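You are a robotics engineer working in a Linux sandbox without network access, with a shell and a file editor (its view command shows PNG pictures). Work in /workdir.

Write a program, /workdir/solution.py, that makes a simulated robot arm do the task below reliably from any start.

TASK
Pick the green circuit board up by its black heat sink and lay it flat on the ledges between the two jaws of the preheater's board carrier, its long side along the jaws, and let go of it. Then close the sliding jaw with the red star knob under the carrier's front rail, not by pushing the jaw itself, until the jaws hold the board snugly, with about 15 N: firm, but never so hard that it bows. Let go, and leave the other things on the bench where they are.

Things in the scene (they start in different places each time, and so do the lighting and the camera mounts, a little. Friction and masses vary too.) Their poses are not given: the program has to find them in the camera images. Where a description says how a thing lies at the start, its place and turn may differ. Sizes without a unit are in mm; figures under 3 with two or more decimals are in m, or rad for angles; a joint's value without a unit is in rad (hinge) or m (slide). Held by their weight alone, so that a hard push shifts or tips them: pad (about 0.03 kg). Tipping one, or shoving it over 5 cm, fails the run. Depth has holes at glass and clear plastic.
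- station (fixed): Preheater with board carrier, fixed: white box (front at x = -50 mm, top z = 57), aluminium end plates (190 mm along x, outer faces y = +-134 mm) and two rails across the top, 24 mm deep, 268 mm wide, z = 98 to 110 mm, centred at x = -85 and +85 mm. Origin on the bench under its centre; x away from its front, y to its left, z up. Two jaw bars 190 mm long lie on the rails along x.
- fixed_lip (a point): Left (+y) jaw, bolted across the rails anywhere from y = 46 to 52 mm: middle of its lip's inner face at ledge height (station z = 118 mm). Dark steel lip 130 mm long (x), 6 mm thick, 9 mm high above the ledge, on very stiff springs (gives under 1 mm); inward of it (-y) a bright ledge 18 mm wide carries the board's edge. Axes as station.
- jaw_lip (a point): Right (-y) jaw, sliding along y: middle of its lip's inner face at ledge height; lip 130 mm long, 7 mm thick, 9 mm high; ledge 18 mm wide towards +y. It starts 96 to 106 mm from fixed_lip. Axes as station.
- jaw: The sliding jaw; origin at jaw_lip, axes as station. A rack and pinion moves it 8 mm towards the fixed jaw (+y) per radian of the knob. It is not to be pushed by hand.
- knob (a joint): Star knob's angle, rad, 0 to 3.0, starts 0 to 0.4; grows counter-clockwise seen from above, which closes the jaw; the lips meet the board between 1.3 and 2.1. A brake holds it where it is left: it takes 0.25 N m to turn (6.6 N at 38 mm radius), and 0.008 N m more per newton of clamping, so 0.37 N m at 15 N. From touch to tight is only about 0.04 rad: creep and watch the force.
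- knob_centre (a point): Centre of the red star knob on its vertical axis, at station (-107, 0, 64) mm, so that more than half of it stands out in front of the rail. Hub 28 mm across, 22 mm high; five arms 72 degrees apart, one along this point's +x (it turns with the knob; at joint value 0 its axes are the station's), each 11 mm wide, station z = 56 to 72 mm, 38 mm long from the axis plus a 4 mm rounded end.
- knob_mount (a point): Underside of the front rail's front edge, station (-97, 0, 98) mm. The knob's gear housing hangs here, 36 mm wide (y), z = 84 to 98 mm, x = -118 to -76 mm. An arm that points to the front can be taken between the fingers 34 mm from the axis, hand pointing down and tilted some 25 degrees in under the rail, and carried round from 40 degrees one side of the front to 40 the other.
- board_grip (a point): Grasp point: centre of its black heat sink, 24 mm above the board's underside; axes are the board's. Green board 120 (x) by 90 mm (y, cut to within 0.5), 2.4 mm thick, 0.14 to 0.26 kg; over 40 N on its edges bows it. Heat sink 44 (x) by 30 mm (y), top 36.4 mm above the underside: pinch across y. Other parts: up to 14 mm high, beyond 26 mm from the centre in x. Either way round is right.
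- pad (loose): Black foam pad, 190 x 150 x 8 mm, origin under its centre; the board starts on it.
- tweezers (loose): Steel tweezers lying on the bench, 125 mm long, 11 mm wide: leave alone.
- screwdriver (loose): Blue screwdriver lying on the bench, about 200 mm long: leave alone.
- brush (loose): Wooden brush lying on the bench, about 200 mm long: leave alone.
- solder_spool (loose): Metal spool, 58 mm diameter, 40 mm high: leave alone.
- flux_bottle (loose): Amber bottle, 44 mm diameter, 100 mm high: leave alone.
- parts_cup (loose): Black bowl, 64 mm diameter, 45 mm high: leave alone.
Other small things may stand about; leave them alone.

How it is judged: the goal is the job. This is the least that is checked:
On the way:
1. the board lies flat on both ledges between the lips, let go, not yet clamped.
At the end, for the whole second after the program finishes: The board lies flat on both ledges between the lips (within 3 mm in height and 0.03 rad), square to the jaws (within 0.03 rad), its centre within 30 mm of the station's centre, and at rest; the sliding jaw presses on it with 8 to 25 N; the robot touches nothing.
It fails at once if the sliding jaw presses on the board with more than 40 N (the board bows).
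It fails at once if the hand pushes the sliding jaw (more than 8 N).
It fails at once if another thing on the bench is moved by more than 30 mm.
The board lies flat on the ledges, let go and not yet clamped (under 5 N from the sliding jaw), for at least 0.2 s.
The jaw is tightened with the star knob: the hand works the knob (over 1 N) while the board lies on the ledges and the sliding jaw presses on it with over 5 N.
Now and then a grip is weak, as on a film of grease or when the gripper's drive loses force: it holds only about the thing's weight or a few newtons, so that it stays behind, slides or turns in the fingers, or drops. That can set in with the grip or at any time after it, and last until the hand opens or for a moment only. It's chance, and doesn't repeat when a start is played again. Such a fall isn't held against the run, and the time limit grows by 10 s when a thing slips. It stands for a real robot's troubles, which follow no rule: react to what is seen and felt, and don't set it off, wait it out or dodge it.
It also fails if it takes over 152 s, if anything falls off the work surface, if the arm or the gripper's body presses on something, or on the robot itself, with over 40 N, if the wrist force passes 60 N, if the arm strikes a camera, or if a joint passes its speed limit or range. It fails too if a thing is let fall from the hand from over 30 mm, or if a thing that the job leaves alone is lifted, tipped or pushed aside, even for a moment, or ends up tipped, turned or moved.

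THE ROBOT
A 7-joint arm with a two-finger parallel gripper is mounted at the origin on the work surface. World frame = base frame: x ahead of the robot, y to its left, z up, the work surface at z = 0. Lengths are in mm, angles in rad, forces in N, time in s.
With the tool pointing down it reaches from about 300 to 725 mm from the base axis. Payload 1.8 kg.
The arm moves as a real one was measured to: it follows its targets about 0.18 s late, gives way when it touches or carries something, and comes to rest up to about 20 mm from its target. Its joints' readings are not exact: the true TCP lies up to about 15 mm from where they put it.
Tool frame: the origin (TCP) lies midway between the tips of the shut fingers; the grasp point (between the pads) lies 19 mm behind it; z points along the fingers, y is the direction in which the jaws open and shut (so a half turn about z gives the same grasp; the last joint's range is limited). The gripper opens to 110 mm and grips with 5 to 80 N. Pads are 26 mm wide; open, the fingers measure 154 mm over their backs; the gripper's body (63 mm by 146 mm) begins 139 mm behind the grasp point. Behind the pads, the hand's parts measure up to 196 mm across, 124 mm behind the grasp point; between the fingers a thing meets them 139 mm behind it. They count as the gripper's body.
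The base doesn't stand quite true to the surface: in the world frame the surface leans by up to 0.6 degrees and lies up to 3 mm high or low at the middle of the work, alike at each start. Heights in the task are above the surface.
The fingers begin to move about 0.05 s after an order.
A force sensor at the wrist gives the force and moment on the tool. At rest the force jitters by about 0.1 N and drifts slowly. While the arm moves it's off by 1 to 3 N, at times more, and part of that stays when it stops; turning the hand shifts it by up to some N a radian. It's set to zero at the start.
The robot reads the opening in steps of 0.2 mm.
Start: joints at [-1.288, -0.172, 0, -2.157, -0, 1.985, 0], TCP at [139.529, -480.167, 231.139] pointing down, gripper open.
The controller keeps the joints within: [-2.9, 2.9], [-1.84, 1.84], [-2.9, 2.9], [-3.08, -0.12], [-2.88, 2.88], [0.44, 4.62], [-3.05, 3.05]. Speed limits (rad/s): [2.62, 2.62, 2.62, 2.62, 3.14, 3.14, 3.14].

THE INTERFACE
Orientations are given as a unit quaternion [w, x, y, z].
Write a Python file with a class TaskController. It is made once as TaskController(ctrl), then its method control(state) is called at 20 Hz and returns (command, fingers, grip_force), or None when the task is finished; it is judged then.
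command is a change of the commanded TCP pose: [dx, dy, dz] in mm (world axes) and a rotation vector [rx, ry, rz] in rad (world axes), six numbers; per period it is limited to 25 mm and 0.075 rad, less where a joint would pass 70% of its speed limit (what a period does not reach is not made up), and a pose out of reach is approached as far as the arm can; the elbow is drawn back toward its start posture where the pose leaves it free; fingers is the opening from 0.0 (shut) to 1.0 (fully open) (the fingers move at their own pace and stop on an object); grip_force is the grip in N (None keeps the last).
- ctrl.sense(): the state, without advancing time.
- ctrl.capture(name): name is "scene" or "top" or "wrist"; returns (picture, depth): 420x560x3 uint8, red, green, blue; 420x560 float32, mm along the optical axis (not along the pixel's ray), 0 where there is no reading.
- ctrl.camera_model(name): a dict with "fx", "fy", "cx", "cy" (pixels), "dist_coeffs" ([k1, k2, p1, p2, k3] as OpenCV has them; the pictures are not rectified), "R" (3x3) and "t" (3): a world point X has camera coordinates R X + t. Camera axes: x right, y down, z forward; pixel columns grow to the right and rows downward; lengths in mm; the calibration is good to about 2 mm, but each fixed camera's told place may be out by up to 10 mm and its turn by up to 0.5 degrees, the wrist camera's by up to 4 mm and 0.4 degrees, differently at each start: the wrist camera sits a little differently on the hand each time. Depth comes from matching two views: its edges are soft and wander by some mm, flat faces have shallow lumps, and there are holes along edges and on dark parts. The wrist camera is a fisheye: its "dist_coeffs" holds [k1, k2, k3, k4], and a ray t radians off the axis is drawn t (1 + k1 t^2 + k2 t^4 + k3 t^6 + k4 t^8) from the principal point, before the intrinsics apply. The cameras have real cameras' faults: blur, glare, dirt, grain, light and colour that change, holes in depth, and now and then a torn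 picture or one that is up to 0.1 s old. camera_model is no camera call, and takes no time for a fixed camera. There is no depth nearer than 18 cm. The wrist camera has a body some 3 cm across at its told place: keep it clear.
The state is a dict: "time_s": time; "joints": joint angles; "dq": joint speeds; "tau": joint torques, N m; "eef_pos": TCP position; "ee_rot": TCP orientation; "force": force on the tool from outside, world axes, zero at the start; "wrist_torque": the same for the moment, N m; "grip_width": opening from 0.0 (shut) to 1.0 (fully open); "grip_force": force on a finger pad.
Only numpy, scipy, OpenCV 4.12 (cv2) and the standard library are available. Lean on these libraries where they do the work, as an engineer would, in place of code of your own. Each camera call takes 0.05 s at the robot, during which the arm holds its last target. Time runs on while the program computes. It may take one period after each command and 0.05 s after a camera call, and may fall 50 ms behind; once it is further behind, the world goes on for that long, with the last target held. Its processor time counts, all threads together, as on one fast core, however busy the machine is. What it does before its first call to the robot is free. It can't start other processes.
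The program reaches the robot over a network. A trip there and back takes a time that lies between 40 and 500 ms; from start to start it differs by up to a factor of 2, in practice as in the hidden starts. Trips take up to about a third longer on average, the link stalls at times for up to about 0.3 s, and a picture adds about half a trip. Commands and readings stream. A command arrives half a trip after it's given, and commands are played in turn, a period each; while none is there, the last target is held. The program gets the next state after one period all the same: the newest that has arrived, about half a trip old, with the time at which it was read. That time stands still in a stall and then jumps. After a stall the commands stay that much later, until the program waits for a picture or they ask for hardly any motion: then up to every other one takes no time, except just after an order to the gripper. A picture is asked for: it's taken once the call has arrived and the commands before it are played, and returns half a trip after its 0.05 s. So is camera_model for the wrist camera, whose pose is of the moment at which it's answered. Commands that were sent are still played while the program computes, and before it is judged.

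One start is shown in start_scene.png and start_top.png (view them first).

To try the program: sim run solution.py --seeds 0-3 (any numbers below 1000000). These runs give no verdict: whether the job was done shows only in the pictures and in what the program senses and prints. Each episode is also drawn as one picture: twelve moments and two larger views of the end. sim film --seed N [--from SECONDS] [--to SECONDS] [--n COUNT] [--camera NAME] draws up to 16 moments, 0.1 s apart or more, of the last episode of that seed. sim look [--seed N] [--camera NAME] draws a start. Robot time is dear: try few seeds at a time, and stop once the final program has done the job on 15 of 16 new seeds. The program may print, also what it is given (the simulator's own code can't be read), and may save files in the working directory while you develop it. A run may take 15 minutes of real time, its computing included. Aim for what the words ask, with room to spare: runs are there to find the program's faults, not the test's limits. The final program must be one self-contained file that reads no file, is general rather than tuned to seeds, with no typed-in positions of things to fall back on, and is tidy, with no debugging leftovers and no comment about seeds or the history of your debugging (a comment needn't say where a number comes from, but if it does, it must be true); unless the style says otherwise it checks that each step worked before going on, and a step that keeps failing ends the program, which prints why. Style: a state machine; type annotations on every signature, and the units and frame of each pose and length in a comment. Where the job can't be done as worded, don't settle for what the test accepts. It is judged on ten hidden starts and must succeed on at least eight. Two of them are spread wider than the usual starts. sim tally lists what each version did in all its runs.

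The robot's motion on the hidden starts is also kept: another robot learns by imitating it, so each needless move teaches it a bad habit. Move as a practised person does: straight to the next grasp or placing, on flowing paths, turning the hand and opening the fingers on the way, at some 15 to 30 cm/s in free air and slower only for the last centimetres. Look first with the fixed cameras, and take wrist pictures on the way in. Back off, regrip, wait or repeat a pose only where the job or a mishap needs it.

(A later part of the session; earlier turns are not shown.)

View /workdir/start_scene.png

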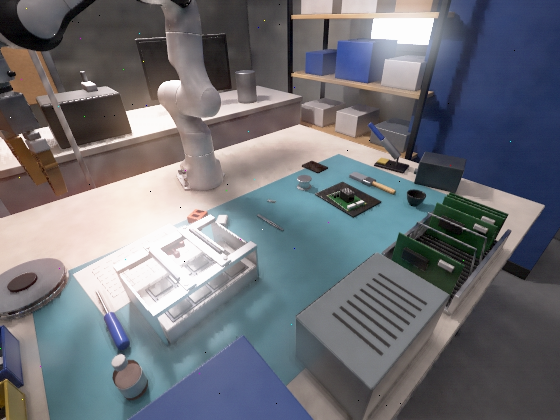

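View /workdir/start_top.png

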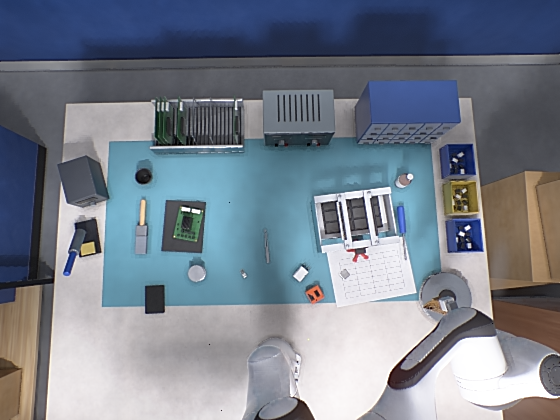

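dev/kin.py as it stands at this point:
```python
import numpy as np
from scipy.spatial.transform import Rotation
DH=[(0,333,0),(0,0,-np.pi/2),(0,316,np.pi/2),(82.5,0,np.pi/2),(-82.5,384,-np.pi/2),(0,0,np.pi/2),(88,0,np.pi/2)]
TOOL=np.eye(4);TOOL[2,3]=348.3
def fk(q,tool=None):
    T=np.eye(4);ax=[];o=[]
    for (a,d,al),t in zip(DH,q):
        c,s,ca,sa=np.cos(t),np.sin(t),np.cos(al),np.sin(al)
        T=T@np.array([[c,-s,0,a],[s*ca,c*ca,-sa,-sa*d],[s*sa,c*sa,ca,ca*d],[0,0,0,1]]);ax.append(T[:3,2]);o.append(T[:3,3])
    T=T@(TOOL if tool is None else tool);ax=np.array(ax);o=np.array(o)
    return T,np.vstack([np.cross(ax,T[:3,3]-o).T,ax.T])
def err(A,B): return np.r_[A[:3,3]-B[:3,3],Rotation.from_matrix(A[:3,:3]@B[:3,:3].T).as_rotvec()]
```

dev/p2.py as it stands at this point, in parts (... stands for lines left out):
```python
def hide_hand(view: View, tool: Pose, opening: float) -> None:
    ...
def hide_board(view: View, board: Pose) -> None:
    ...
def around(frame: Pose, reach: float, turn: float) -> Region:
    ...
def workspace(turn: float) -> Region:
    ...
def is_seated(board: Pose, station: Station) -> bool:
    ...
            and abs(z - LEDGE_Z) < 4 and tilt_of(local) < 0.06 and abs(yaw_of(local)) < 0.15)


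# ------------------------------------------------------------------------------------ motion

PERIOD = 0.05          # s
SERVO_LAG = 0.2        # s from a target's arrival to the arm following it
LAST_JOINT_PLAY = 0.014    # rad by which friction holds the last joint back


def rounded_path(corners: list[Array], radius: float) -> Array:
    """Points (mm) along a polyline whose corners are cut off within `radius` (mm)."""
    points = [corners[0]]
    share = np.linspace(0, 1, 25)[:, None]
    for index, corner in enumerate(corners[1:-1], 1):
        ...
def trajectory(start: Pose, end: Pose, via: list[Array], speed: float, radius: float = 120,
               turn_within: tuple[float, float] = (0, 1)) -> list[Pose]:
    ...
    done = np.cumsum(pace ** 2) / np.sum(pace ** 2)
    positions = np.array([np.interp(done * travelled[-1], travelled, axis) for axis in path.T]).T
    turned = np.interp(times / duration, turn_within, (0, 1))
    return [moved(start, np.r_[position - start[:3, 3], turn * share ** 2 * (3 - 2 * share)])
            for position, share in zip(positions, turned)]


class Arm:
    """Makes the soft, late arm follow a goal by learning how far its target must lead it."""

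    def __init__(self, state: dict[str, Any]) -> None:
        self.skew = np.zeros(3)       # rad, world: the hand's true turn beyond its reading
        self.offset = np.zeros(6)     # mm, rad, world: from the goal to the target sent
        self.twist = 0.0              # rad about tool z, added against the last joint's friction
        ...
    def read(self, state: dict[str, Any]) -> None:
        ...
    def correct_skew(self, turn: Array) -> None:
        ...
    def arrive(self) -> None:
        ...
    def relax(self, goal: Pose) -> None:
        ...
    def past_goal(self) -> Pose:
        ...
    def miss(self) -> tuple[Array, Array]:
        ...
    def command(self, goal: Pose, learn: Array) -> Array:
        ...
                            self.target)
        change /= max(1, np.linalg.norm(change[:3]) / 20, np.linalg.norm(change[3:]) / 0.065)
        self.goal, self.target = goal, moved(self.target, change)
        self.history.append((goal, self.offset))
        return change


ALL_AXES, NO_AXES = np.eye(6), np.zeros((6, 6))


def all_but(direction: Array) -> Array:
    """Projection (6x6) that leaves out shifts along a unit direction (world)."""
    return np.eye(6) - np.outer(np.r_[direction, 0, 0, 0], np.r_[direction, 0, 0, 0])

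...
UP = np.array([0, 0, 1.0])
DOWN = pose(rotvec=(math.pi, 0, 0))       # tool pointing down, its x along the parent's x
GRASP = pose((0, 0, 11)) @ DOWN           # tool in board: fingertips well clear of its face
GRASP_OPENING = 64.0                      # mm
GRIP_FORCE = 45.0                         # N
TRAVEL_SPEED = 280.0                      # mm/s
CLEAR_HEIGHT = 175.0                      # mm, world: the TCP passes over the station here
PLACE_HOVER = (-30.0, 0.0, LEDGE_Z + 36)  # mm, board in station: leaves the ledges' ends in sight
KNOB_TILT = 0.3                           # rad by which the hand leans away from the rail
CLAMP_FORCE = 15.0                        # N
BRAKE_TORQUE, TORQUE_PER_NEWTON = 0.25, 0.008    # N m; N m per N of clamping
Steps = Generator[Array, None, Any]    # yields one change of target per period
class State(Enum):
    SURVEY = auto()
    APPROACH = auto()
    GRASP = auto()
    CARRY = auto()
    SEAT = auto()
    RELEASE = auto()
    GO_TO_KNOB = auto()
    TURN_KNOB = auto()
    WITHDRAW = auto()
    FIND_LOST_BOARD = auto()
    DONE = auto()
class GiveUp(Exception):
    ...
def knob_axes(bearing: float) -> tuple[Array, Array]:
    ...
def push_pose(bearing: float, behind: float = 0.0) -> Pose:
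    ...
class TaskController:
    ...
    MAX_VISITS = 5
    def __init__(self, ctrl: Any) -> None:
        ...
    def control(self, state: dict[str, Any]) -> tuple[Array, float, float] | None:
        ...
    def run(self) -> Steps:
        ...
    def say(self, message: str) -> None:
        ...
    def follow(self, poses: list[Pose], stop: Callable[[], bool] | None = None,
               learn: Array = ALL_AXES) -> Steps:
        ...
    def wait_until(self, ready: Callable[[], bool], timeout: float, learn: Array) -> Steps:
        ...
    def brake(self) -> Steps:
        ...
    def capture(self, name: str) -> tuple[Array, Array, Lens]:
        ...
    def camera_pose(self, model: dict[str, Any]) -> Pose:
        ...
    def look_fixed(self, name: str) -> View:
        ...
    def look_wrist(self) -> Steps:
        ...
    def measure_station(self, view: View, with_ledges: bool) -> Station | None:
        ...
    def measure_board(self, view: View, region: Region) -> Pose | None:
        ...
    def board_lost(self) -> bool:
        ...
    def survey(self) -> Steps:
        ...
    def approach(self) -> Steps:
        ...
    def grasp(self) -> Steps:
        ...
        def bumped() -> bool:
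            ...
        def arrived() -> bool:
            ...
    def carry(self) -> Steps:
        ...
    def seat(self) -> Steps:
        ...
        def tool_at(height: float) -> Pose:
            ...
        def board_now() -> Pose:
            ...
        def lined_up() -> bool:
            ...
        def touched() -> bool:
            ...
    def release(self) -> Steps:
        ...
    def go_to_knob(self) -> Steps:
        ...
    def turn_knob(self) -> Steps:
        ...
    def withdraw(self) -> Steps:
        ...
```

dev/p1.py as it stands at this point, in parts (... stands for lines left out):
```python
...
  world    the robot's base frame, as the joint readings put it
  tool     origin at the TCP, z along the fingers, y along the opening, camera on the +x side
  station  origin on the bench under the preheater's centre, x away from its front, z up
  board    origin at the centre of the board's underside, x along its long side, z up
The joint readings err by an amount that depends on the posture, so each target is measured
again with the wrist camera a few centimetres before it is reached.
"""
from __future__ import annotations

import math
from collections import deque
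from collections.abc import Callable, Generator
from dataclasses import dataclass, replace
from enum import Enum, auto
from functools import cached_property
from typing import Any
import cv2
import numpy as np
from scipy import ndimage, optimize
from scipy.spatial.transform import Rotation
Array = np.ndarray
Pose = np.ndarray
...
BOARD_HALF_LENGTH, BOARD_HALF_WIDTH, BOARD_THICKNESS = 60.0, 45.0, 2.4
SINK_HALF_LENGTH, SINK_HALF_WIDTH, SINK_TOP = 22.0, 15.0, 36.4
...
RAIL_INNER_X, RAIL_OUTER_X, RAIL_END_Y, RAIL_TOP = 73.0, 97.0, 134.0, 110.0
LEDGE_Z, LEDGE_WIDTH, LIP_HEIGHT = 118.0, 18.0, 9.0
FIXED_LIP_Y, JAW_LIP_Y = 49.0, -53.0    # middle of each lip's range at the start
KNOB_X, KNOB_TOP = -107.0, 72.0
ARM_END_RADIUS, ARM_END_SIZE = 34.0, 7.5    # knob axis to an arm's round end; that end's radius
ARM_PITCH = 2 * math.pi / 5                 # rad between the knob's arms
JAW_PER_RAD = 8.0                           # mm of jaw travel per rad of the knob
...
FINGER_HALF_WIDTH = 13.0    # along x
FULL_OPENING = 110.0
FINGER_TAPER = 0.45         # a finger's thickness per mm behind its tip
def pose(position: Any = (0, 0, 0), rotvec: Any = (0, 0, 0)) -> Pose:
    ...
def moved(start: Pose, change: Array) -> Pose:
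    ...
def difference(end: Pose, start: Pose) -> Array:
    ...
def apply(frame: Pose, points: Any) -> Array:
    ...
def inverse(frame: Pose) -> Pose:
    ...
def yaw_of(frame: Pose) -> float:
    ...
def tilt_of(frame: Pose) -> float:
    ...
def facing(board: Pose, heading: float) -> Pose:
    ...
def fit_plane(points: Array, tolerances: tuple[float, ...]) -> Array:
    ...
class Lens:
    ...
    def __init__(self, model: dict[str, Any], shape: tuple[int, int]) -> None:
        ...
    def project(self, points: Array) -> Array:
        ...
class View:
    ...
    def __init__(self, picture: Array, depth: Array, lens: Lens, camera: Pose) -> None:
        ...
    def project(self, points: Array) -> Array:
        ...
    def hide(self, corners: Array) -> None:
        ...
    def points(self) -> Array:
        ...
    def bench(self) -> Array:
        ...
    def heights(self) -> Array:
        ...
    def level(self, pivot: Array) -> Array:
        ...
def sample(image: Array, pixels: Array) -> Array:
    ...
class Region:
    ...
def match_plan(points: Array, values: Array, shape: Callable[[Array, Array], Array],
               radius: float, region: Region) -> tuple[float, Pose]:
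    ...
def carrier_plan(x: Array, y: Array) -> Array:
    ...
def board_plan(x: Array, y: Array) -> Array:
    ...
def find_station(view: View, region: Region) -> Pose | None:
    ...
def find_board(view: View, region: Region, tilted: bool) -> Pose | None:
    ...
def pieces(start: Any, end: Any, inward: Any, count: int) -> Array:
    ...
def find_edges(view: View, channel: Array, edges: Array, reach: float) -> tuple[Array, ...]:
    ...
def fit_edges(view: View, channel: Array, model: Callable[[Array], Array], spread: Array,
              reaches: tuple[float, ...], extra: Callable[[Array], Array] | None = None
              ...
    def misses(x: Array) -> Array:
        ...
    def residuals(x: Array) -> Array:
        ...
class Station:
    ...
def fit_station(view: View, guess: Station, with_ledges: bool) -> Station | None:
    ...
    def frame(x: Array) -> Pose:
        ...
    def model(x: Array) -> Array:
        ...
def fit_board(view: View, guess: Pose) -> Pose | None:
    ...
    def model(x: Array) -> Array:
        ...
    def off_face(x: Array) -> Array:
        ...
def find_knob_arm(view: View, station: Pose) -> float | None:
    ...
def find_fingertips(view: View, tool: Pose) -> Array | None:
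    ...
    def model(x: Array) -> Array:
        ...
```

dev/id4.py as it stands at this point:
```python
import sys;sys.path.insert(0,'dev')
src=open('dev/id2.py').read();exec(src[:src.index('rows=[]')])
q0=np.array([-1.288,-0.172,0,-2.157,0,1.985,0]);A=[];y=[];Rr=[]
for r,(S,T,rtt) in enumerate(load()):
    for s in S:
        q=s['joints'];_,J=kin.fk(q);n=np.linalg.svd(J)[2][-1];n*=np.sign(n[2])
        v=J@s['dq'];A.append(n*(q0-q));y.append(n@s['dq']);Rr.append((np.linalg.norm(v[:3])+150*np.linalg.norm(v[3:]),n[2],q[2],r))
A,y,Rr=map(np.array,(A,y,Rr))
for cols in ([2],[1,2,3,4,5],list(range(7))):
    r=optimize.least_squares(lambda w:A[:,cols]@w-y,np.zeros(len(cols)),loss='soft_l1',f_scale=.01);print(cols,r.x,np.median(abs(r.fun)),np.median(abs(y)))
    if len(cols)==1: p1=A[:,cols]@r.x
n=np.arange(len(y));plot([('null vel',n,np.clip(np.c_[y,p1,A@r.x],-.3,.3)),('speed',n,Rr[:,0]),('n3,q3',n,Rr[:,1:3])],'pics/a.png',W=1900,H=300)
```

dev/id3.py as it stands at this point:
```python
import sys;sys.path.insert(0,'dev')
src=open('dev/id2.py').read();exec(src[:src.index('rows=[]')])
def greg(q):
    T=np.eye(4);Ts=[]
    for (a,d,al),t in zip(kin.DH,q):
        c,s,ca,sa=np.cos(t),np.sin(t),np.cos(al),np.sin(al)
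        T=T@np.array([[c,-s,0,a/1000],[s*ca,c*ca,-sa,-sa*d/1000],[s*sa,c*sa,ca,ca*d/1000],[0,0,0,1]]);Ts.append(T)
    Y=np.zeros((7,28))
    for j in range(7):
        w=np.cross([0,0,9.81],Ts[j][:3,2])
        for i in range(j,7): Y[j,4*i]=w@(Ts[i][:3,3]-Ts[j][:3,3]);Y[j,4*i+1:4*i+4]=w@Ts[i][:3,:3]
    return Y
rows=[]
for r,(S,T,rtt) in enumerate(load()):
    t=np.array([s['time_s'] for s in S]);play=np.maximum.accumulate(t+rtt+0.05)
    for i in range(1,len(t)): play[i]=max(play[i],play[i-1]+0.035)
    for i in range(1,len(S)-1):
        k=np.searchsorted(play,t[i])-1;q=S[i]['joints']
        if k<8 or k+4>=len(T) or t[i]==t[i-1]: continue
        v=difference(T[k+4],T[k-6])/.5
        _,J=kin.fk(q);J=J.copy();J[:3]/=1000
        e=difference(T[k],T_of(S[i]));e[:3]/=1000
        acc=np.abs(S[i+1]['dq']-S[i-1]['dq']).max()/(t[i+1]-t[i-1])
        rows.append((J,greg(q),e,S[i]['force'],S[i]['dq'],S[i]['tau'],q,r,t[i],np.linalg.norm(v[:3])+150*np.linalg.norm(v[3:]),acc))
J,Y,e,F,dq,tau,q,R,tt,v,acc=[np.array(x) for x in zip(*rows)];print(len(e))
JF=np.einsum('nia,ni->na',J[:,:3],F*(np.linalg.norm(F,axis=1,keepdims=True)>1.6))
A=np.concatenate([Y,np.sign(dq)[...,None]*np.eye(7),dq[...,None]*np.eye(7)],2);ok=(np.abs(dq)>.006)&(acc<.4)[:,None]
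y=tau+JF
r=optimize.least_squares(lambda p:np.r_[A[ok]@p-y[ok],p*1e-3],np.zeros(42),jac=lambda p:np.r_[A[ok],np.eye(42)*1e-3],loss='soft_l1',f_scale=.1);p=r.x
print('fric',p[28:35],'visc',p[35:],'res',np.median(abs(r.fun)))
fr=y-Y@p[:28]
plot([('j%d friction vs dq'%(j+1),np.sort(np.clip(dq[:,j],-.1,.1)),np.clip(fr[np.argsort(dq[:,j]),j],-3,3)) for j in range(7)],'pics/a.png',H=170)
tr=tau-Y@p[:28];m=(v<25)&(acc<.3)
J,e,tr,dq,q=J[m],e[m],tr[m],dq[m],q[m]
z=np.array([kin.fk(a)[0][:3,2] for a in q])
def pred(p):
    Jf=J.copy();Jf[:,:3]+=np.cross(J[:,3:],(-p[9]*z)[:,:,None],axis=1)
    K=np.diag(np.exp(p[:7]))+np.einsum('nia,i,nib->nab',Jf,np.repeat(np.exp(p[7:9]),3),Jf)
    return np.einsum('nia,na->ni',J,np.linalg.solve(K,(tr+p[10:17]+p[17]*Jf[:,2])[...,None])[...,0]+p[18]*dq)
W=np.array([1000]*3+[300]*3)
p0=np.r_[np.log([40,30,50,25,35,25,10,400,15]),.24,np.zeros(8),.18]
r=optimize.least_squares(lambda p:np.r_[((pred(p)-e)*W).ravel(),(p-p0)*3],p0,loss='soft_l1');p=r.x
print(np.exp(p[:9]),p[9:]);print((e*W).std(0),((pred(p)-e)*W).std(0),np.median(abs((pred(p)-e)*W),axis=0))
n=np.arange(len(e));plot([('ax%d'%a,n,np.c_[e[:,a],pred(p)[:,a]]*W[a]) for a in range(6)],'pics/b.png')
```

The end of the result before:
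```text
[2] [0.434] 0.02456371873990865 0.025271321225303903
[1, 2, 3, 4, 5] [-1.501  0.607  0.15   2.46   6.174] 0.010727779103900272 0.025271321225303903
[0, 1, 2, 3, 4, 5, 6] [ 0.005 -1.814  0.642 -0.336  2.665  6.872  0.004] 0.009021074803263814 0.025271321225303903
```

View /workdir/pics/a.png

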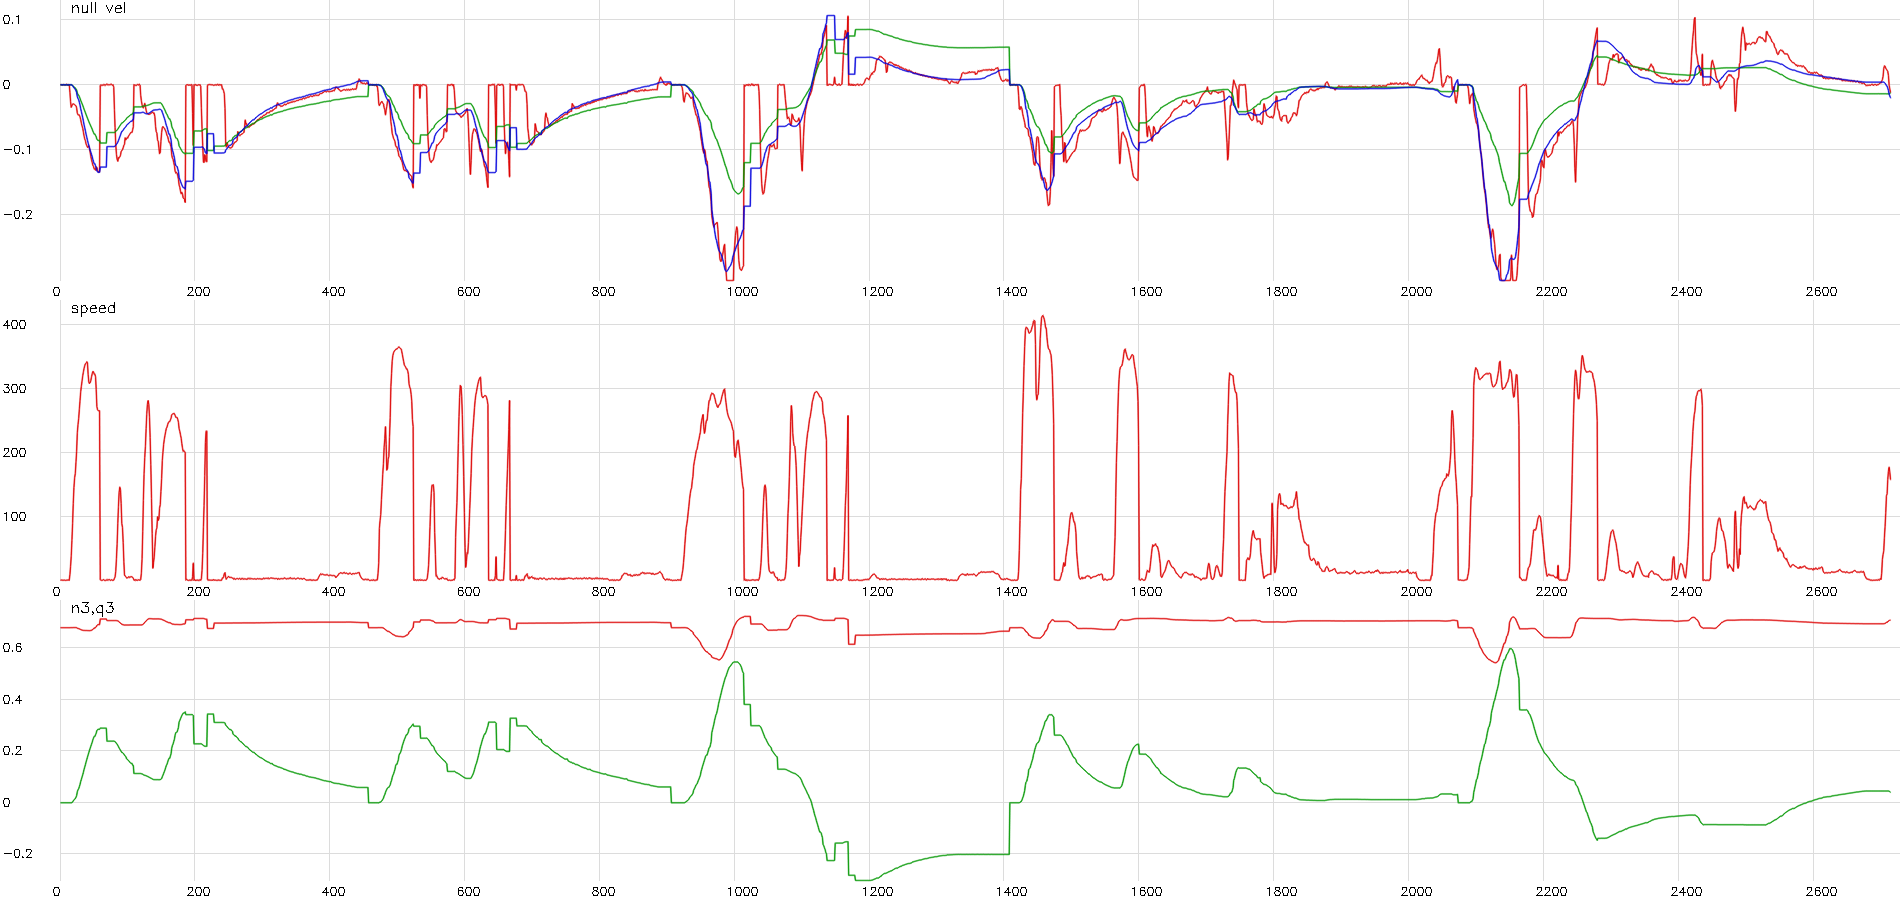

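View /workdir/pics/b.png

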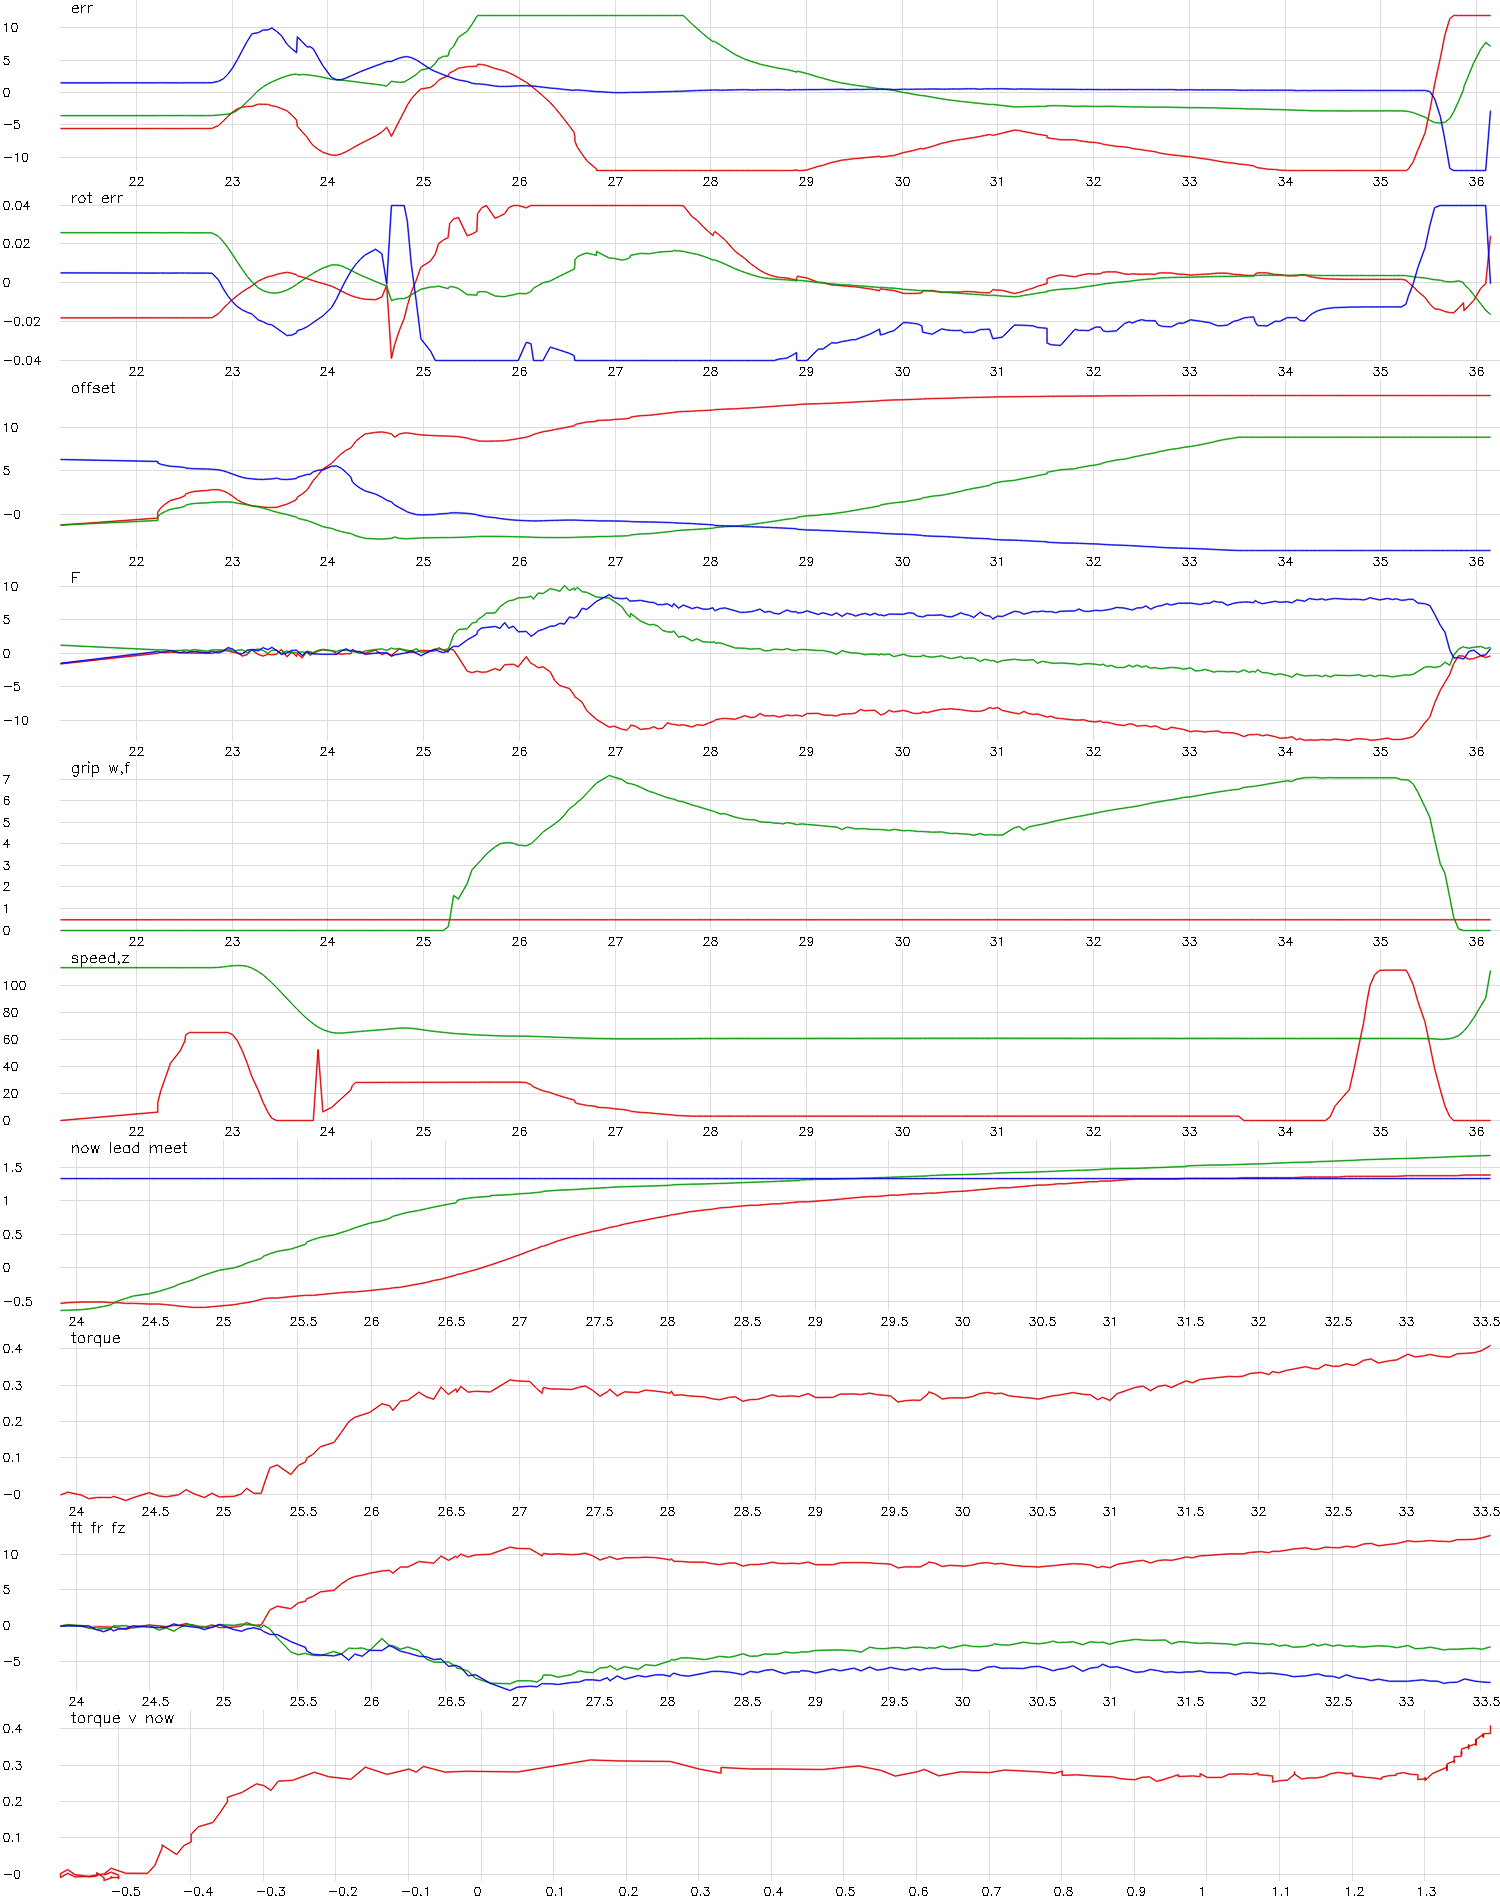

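```bash
cd /workdir; python3 - <<'E'
s=open('dev/p2.py').read()
a=s.index('class Arm:');b=s.index('ALL_AXES, NO_AXES')
new='''def jacobian(joints: Array) -> Array:
    """TCP motion (m, rad; world) per rad of each joint, 6x7."""
    frame, frames = np.eye(4), []
    for (a, d, alpha), angle in zip(LINKS, joints):
        frame = frame @ pose((a, 0, 0), (alpha, 0, 0)) @ pose((0, 0, d), (0, 0, angle))
        frames.append(frame)
    axes, origins = np.array(frames)[:, :3, 2], np.array(frames)[:, :3, 3]
    return np.vstack([np.cross(axes, apply(frame, (0, 0, TOOL_LENGTH)) - origins).T / 1000, axes.T])


class Arm:
    """Makes the soft, late arm follow a goal.

    The arm acts as a spring between its target and the hand. The target sent leads the goal by
    the stretch that the joints' friction and the expected load take, and by an offset that is
    learnt from the miss that remains.
    """

    def __init__(self, state: dict[str, Any]) -> None:
        self.skew = np.zeros(3)      # rad, world: the hand's true turn beyond its reading
        self.offset = np.zeros(6)    # mm, rad; world
        self.sliding = np.zeros(7)   # each joint's expected friction, -1 to 1
        self.load = np.zeros(3)      # N, world: the force that the hand is to exert
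        self.lag = 0.6               # s from giving a goal to reading that the arm is there
        self.read(state)
        self.goal = self.pose        # TCP in world
        self.target = self.pose      # TCP in world, without the skew
        self.history = deque([(self.goal, self.offset)] * 40, maxlen=40)

    def read(self, state: dict[str, Any]) -> None:
        self.state = state
        turn = Rotation.from_quat(state["ee_rot"], scalar_first=True).as_rotvec()
        self.pose = moved(pose(state["eef_pos"], turn), np.r_[0, 0, 0, self.skew])  # TCP in world
        self.force = np.asarray(state["force"], float)       # N, world, on the tool
        self.opening = state["grip_width"] * FULL_OPENING    # mm

    def correct_skew(self, turn: Array) -> None:
        """The arm is at rest, its hand turned by `turn` (rad, world) more than was thought."""
        self.skew = self.skew + turn
        self.goal = moved(self.goal, np.r_[0, 0, 0, turn])
        self.read(self.state)
        self.history.extend([(self.goal, self.offset)] * self.history.maxlen)

    def compliance(self) -> tuple[Array, Array]:
        """The Jacobian, and how far the TCP gives (mm, rad; world) per N m at each joint."""
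        at_tcp = jacobian(self.state["joints"])
        at_flange = at_tcp.copy()
        at_flange[:3] += np.cross(at_tcp[3:].T, -SPRING_BEHIND_TCP / 1000 * self.pose[:3, 2]).T
        stiffness = np.diag(JOINT_STIFFNESS) + at_flange.T @ (HAND_STIFFNESS[:, None] * at_flange)
        return at_tcp, MM_AND_RAD[:, None] * at_tcp @ np.linalg.inv(stiffness)

    def give(self, direction: Array) -> float:
        """How far the TCP gives (mm per N) along a unit direction (world)."""
        at_tcp, compliance = self.compliance()
        return float(direction @ compliance[:3] @ at_tcp[:3].T @ direction)

    def miss(self) -> tuple[Array, Array]:
        """From the arm to the nearest goal of about a lag ago (mm, rad; world), and its offset."""
        age = round(self.lag / PERIOD)
        window = [self.history[-i] for i in range(max(1, age - 3), age + 5)]
        goal, offset = min(window, key=lambda entry: np.linalg.norm(
            (entry[0] - self.pose)[:3] * (100, 100, 100, 1)))
        return difference(goal, self.pose), offset

    def command(self, goal: Pose, learn: Array) -> Array:
        """Change of target (mm, rad; world) for this goal; `learn` (6x6) picks the axes to mend."""
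        age = round(self.lag / PERIOD)
        speed = np.linalg.norm((self.history[-age][0] - self.history[-age - 1][0])[:3, 3]) / PERIOD
        trust = 1 / (1 + (speed / P['v0']) ** 2)
        miss, offset = self.miss()
        limit = np.repeat([20, 0.05], 3)
        self.offset = np.clip(self.offset + P['gain'] * trust * learn @ (offset + miss - self.offset),
                              -limit, limit)

        at_tcp, compliance = self.compliance()
        wanted = difference(goal, self.goal) + P['pull'] * trust * learn @ miss
        undo = np.linalg.pinv(at_tcp)
        elbow = -ELBOW_RETURN * PERIOD * self.state["joints"]
        joint_step = undo @ (wanted / MM_AND_RAD - at_tcp @ elbow) + elbow
        self.sliding = np.clip(self.sliding + np.clip(joint_step / P['delta'], -P['rate'], P['rate']), -1, 1)
        stretch = compliance @ (P['share'] * JOINT_FRICTION * self.sliding + at_tcp[:3].T @ self.load + P['sag'] * at_tcp[2])

        target = moved(moved(goal, self.offset + stretch), np.r_[0, 0, 0, -self.skew])
        change = difference(target, self.target)
        change /= max(1, np.linalg.norm(change[:3]) / 20, np.linalg.norm(change[3:]) / 0.065)
        self.goal, self.target = goal, moved(self.target, change)
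        self.history.append((goal, self.offset))
        return change


'''
s=s[:a]+new+s[b:]
s=s.replace('''LAST_JOINT_PLAY = 0.014    # rad by which friction holds the last joint back
''','''MM_AND_RAD = np.repeat([1000.0, 1.0], 3)    # scales a motion in m and rad

# Each link's a (mm), d (mm) and alpha (rad), modified Denavit-Hartenberg.
LINKS = [(0, 333, 0), (0, 0, -math.pi / 2), (0, 316, math.pi / 2), (82.5, 0, math.pi / 2),
         (-82.5, 384, -math.pi / 2), (0, 0, math.pi / 2), (88, 0, math.pi / 2)]
TOOL_LENGTH = 348.3          # mm from the last joint's frame to the TCP
JOINT_STIFFNESS = np.array([40.0, 30, 50, 25, 35, 25, 10])    # N m per rad
HAND_STIFFNESS = np.repeat([400.0, 15.0], 3)                  # N per m; N m per rad
SPRING_BEHIND_TCP = 241.0    # mm along the tool's axis to where HAND_STIFFNESS acts
JOINT_FRICTION = np.array([0.76, 1.15, 0.7, 0.95, 0.85, 0.65, 0.5])    # N m
ELBOW_RETURN = np.array([0, 0, 0.65, 0, 0.65, 0, 0])    # per s: the controller's pull towards zero
P = dict(v0=60, gain=0.1, pull=0.1, delta=0.002, rate=0.3, share=0.85, sag=0)
''')
open('dev/p2.py','w').write(s)
E
sed -i 's/for cols in (\[2\],/for cols in ([2],[2,4],[2,4,5],/' dev/id4.py; python3 dev/id4.py
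sed -i 's/(p-p0)\*3\],p0/(p-p0)*np.r_[[300]*7,1,1,1,[3]*9]],p0/; s/^J,e,tr,dq,q=/m\&=R<3\nJ,e,tr,dq,q=/' dev/id3.py; python3 dev/id3.py
cat > dev/osim.py <<'E'
import sys,os;os.environ['OPENBLAS_NUM_THREADS']='1';sys.path.insert(0,'dev')
DEBUG={}
exec((open('dev/p1.py').read()+open('dev/p2.py').read()).replace('from __future__ import annotations',''))
import kin
np.set_printoptions(precision=2,suppress=True,linewidth=170)
q0=np.array([-1.288,-0.172,0,-2.157,0,1.985,0]);Wn=np.array([0,-1.5,.607,.15,2.46,6.17,0])
class Sim:
    def __init__(s,rng):
        s.q=q0.copy();s.qd=q0.copy();s.T=kin.fk(q0)[0];s.n=rng.integers(7,13);s.qds=[q0]*3;s.F=np.zeros(3);s.S=[s.state()]*s.n
        s.f=JOINT_FRICTION*rng.uniform(.85,1.15,7);s.v=np.zeros(7);s.b=np.array([.1,1.0,.1,-1.1,-.05,-.35,.03])
    def state(s):
        T=kin.fk(s.q)[0];return dict(joints=s.q.copy(),eef_pos=T[:3,3],ee_rot=Rotation.from_matrix(T[:3,:3]).as_quat(scalar_first=True),force=s.F,grip_width=.3)
    def step(s,d):
        if d is not None:
            s.T=moved(s.T,d)
            for it in range(2):
                A,J=kin.fk(s.qd);Ji=np.linalg.pinv(J);s.qd=s.qd+Ji@kin.err(s.T,A)+(it==0)*(np.eye(7)-Ji@J)@(Wn*(q0-s.qd))*.05
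        s.qds.append(s.qd);qd=s.qds[-2]
        J=kin.fk(s.q)[1].copy();J[:3]/=1000;Jf=kin.fk(s.q,pose((0,0,107)))[1].copy();Jf[:3]/=1000
        K=np.diag(JOINT_STIFFNESS)+Jf.T@(HAND_STIFFNESS[:,None]*Jf);D=np.diag([4,6,5,5,3,2,1.])+Jf.T@(np.repeat([37,2.],3)[:,None]*Jf)+K*.05
        t=K@(qd-s.q)+J[:3].T@s.F-s.b-4*Jf[2];v=s.v
        for it in range(40):
            for j in range(7):
                r=t[j]-D[j]@v+D[j,j]*v[j];v[j]=np.sign(r)*max(abs(r)-s.f[j],0)/D[j,j]
        s.q=s.q+v*.05;s.S.append(s.state());return s.S[-s.n]
def episode(a):
    seed,par=a;P.update(par)
    rng=np.random.default_rng(seed);sim=Sim(rng);arm=Arm(sim.state());arm.lag=(sim.n+3)*.05*rng.uniform(.9,1.1);sg=rng.choice([-1,1])
    B=pose((rng.uniform(490,610),-sg*rng.uniform(80,320),10),(0,0,rng.uniform(-.5,.5)));S=pose((rng.uniform(450,630),sg*rng.uniform(150,300),0),(0,0,rng.uniform(-.25,.25)))
    E=[]
    def go(L,learn=ALL_AXES):
        for g in L: arm.read(sim.step(arm.command(g,learn)));E.append(kin.fk(sim.q)[0])
    def look():
        go([arm.goal]*8,NO_AXES)
        for i in range(sim.n+5): arm.read(sim.step(None))
        arm.correct_skew(np.r_[rng.normal(0,.015,2),0])
    jit=lambda:pose(rng.normal(0,7,3),(0,0,rng.normal(0,.03)))
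    tru=lambda T:moved(T,np.r_[0,0,0,arm.skew])
    h=B@jit()@pose((0,0,70))@GRASP;go(trajectory(arm.goal,h,[np.r_[h[:2,3],230]],280));look()
    go(trajectory(arm.goal,B@GRASP,[apply(B,(0,0,61))],90,20,(0,.7)));go([arm.goal]*4);e1=difference(tru(E[-1]),B@GRASP)[:3]
    go([arm.goal]*16,NO_AXES);sim.F=np.array([0,0,-2.]);arm.load=np.array([0,0,2.])
    h=S@jit()@pose(PLACE_HOVER)@GRASP;go(trajectory(arm.goal,h,[np.r_[B[:2,3],h[2,3]]],280,110,(.2,1)));look()
    at=lambda z:S@pose((-4,0,118+z))@GRASP
    go(trajectory(arm.goal,at(15),[],60,turn_within=(0,.7)));go([arm.goal]*P.get('w',6));z=15;n=len(E)
    while z>-6: z-=.05*np.clip(6+1.5*z,6,20);go([at(z)],all_but(UP))
    L=[inverse(S)@tru(T)@inverse(GRASP) for T in E[n:]];L=[T for T in L if 124<T[2,3]<129] or L[-1:]
    e2=max(abs(T[1,3])+60*abs(yaw_of(T)) for T in L)
    return np.r_[abs(e1),e2,abs(L[0][1,3]),60*abs(yaw_of(L[0])),abs(L[0][0,3]+4)]
if __name__=='__main__':
    from multiprocessing import Pool
    base=dict(P)
    with Pool(4) as p:
      for ch in eval(sys.argv[1]):
        r=np.array(p.map(episode,[(i,{**base,'w':6,**ch}) for i in range(24)]));print(ch,r.mean(0),r.max(0),flush=True)
E
time python3 dev/osim.py "[dict(share=0,gain=.18),{},dict(pull=0),dict(pull=.3),dict(gain=.05),dict(gain=.2),dict(delta=.0007),dict(delta=.005),dict(share=1),dict(sag=5),dict(w=16)]"
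```

```text
[2] [0.434] 0.02456371873990865 0.025271321225303903
[2, 4] [0.652 0.404] 0.01111013068751739 0.025271321225303903
[2, 4, 5] [0.566 1.408 3.19 ] 0.010605087773645503 0.025271321225303903
[1, 2, 3, 4, 5] [-1.501  0.607  0.15   2.46   6.174] 0.010727779103900272 0.025271321225303903
[0, 1, 2, 3, 4, 5, 6] [ 0.005 -1.814  0.642 -0.336  2.665  6.872  0.004] 0.009021074803263814 0.025271321225303903
2513
fric [0.757 1.155 0.175 0.922 0.838 0.647 0.506] visc [ 0.52  -0.22   6.486  0.331 -0.096 -0.357  0.018] res 0.07931365324936945
[ 40.132  29.908  49.894  24.937  34.963  24.998  10.007 427.331  14.503] [ 0.259 -0.193  1.183  0.28  -1.025  0.124 -0.485  0.016  4.346  0.206]
[2.089 4.843 1.659 2.161 1.023 2.979] [0.319 0.761 0.296 0.369 0.253 0.318] [0.292 0.274 0.14  0.276 0.13  0.215]
{'share': 0, 'gain': 0.18} [1.45 1.17 1.35 1.79 1.03 0.29 2.68] [3.8  3.13 2.3  3.94 2.92 1.19 7.33]
{} [0.39 0.69 0.38 1.15 0.99 0.12 1.61] [0.95 2.05 0.8  2.56 2.52 0.38 3.99]
{'pull': 0} [0.39 0.69 0.4  1.35 1.14 0.15 1.86] [1.01 2.21 1.14 3.75 3.7  0.53 5.86]
{'pull': 0.3} [0.39 0.71 0.45 1.13 0.87 0.09 1.4 ] [0.98 1.93 1.23 2.5  2.39 0.27 3.83]
{'gain': 0.05} [0.35 0.61 0.69 1.14 0.97 0.14 1.27] [0.99 1.73 1.96 2.3  2.03 0.46 3.62]
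{'gain': 0.2} [0.36 0.73 0.76 1.01 0.83 0.1  1.72] [1.4  2.22 1.73 1.96 1.9  0.28 4.27]
{'delta': 0.0007} [0.49 0.71 0.51 1.08 0.83 0.14 1.41] [1.14 2.13 1.07 2.74 2.53 0.42 3.58]
{'delta': 0.005} [0.35 0.74 0.34 1.35 1.19 0.11 1.7 ] [1.   1.66 0.73 3.45 3.28 0.37 4.8 ]
{'share': 1} [0.42 0.56 0.37 1.   0.85 0.1  1.88] [1.03 1.51 0.95 2.58 2.42 0.34 4.7 ]
{'sag': 5} [0.96 0.87 1.94 1.33 1.15 0.12 1.41] [1.71 2.55 3.23 3.05 2.86 0.39 4.12]
{'w': 16} [0.39 0.69 0.38 0.68 0.45 0.07 1.41] [0.95 2.05 0.8  1.41 1.32 0.22 4.14]

real	1m25.861s
user	5m26.712s
sys	0m0.163s
```

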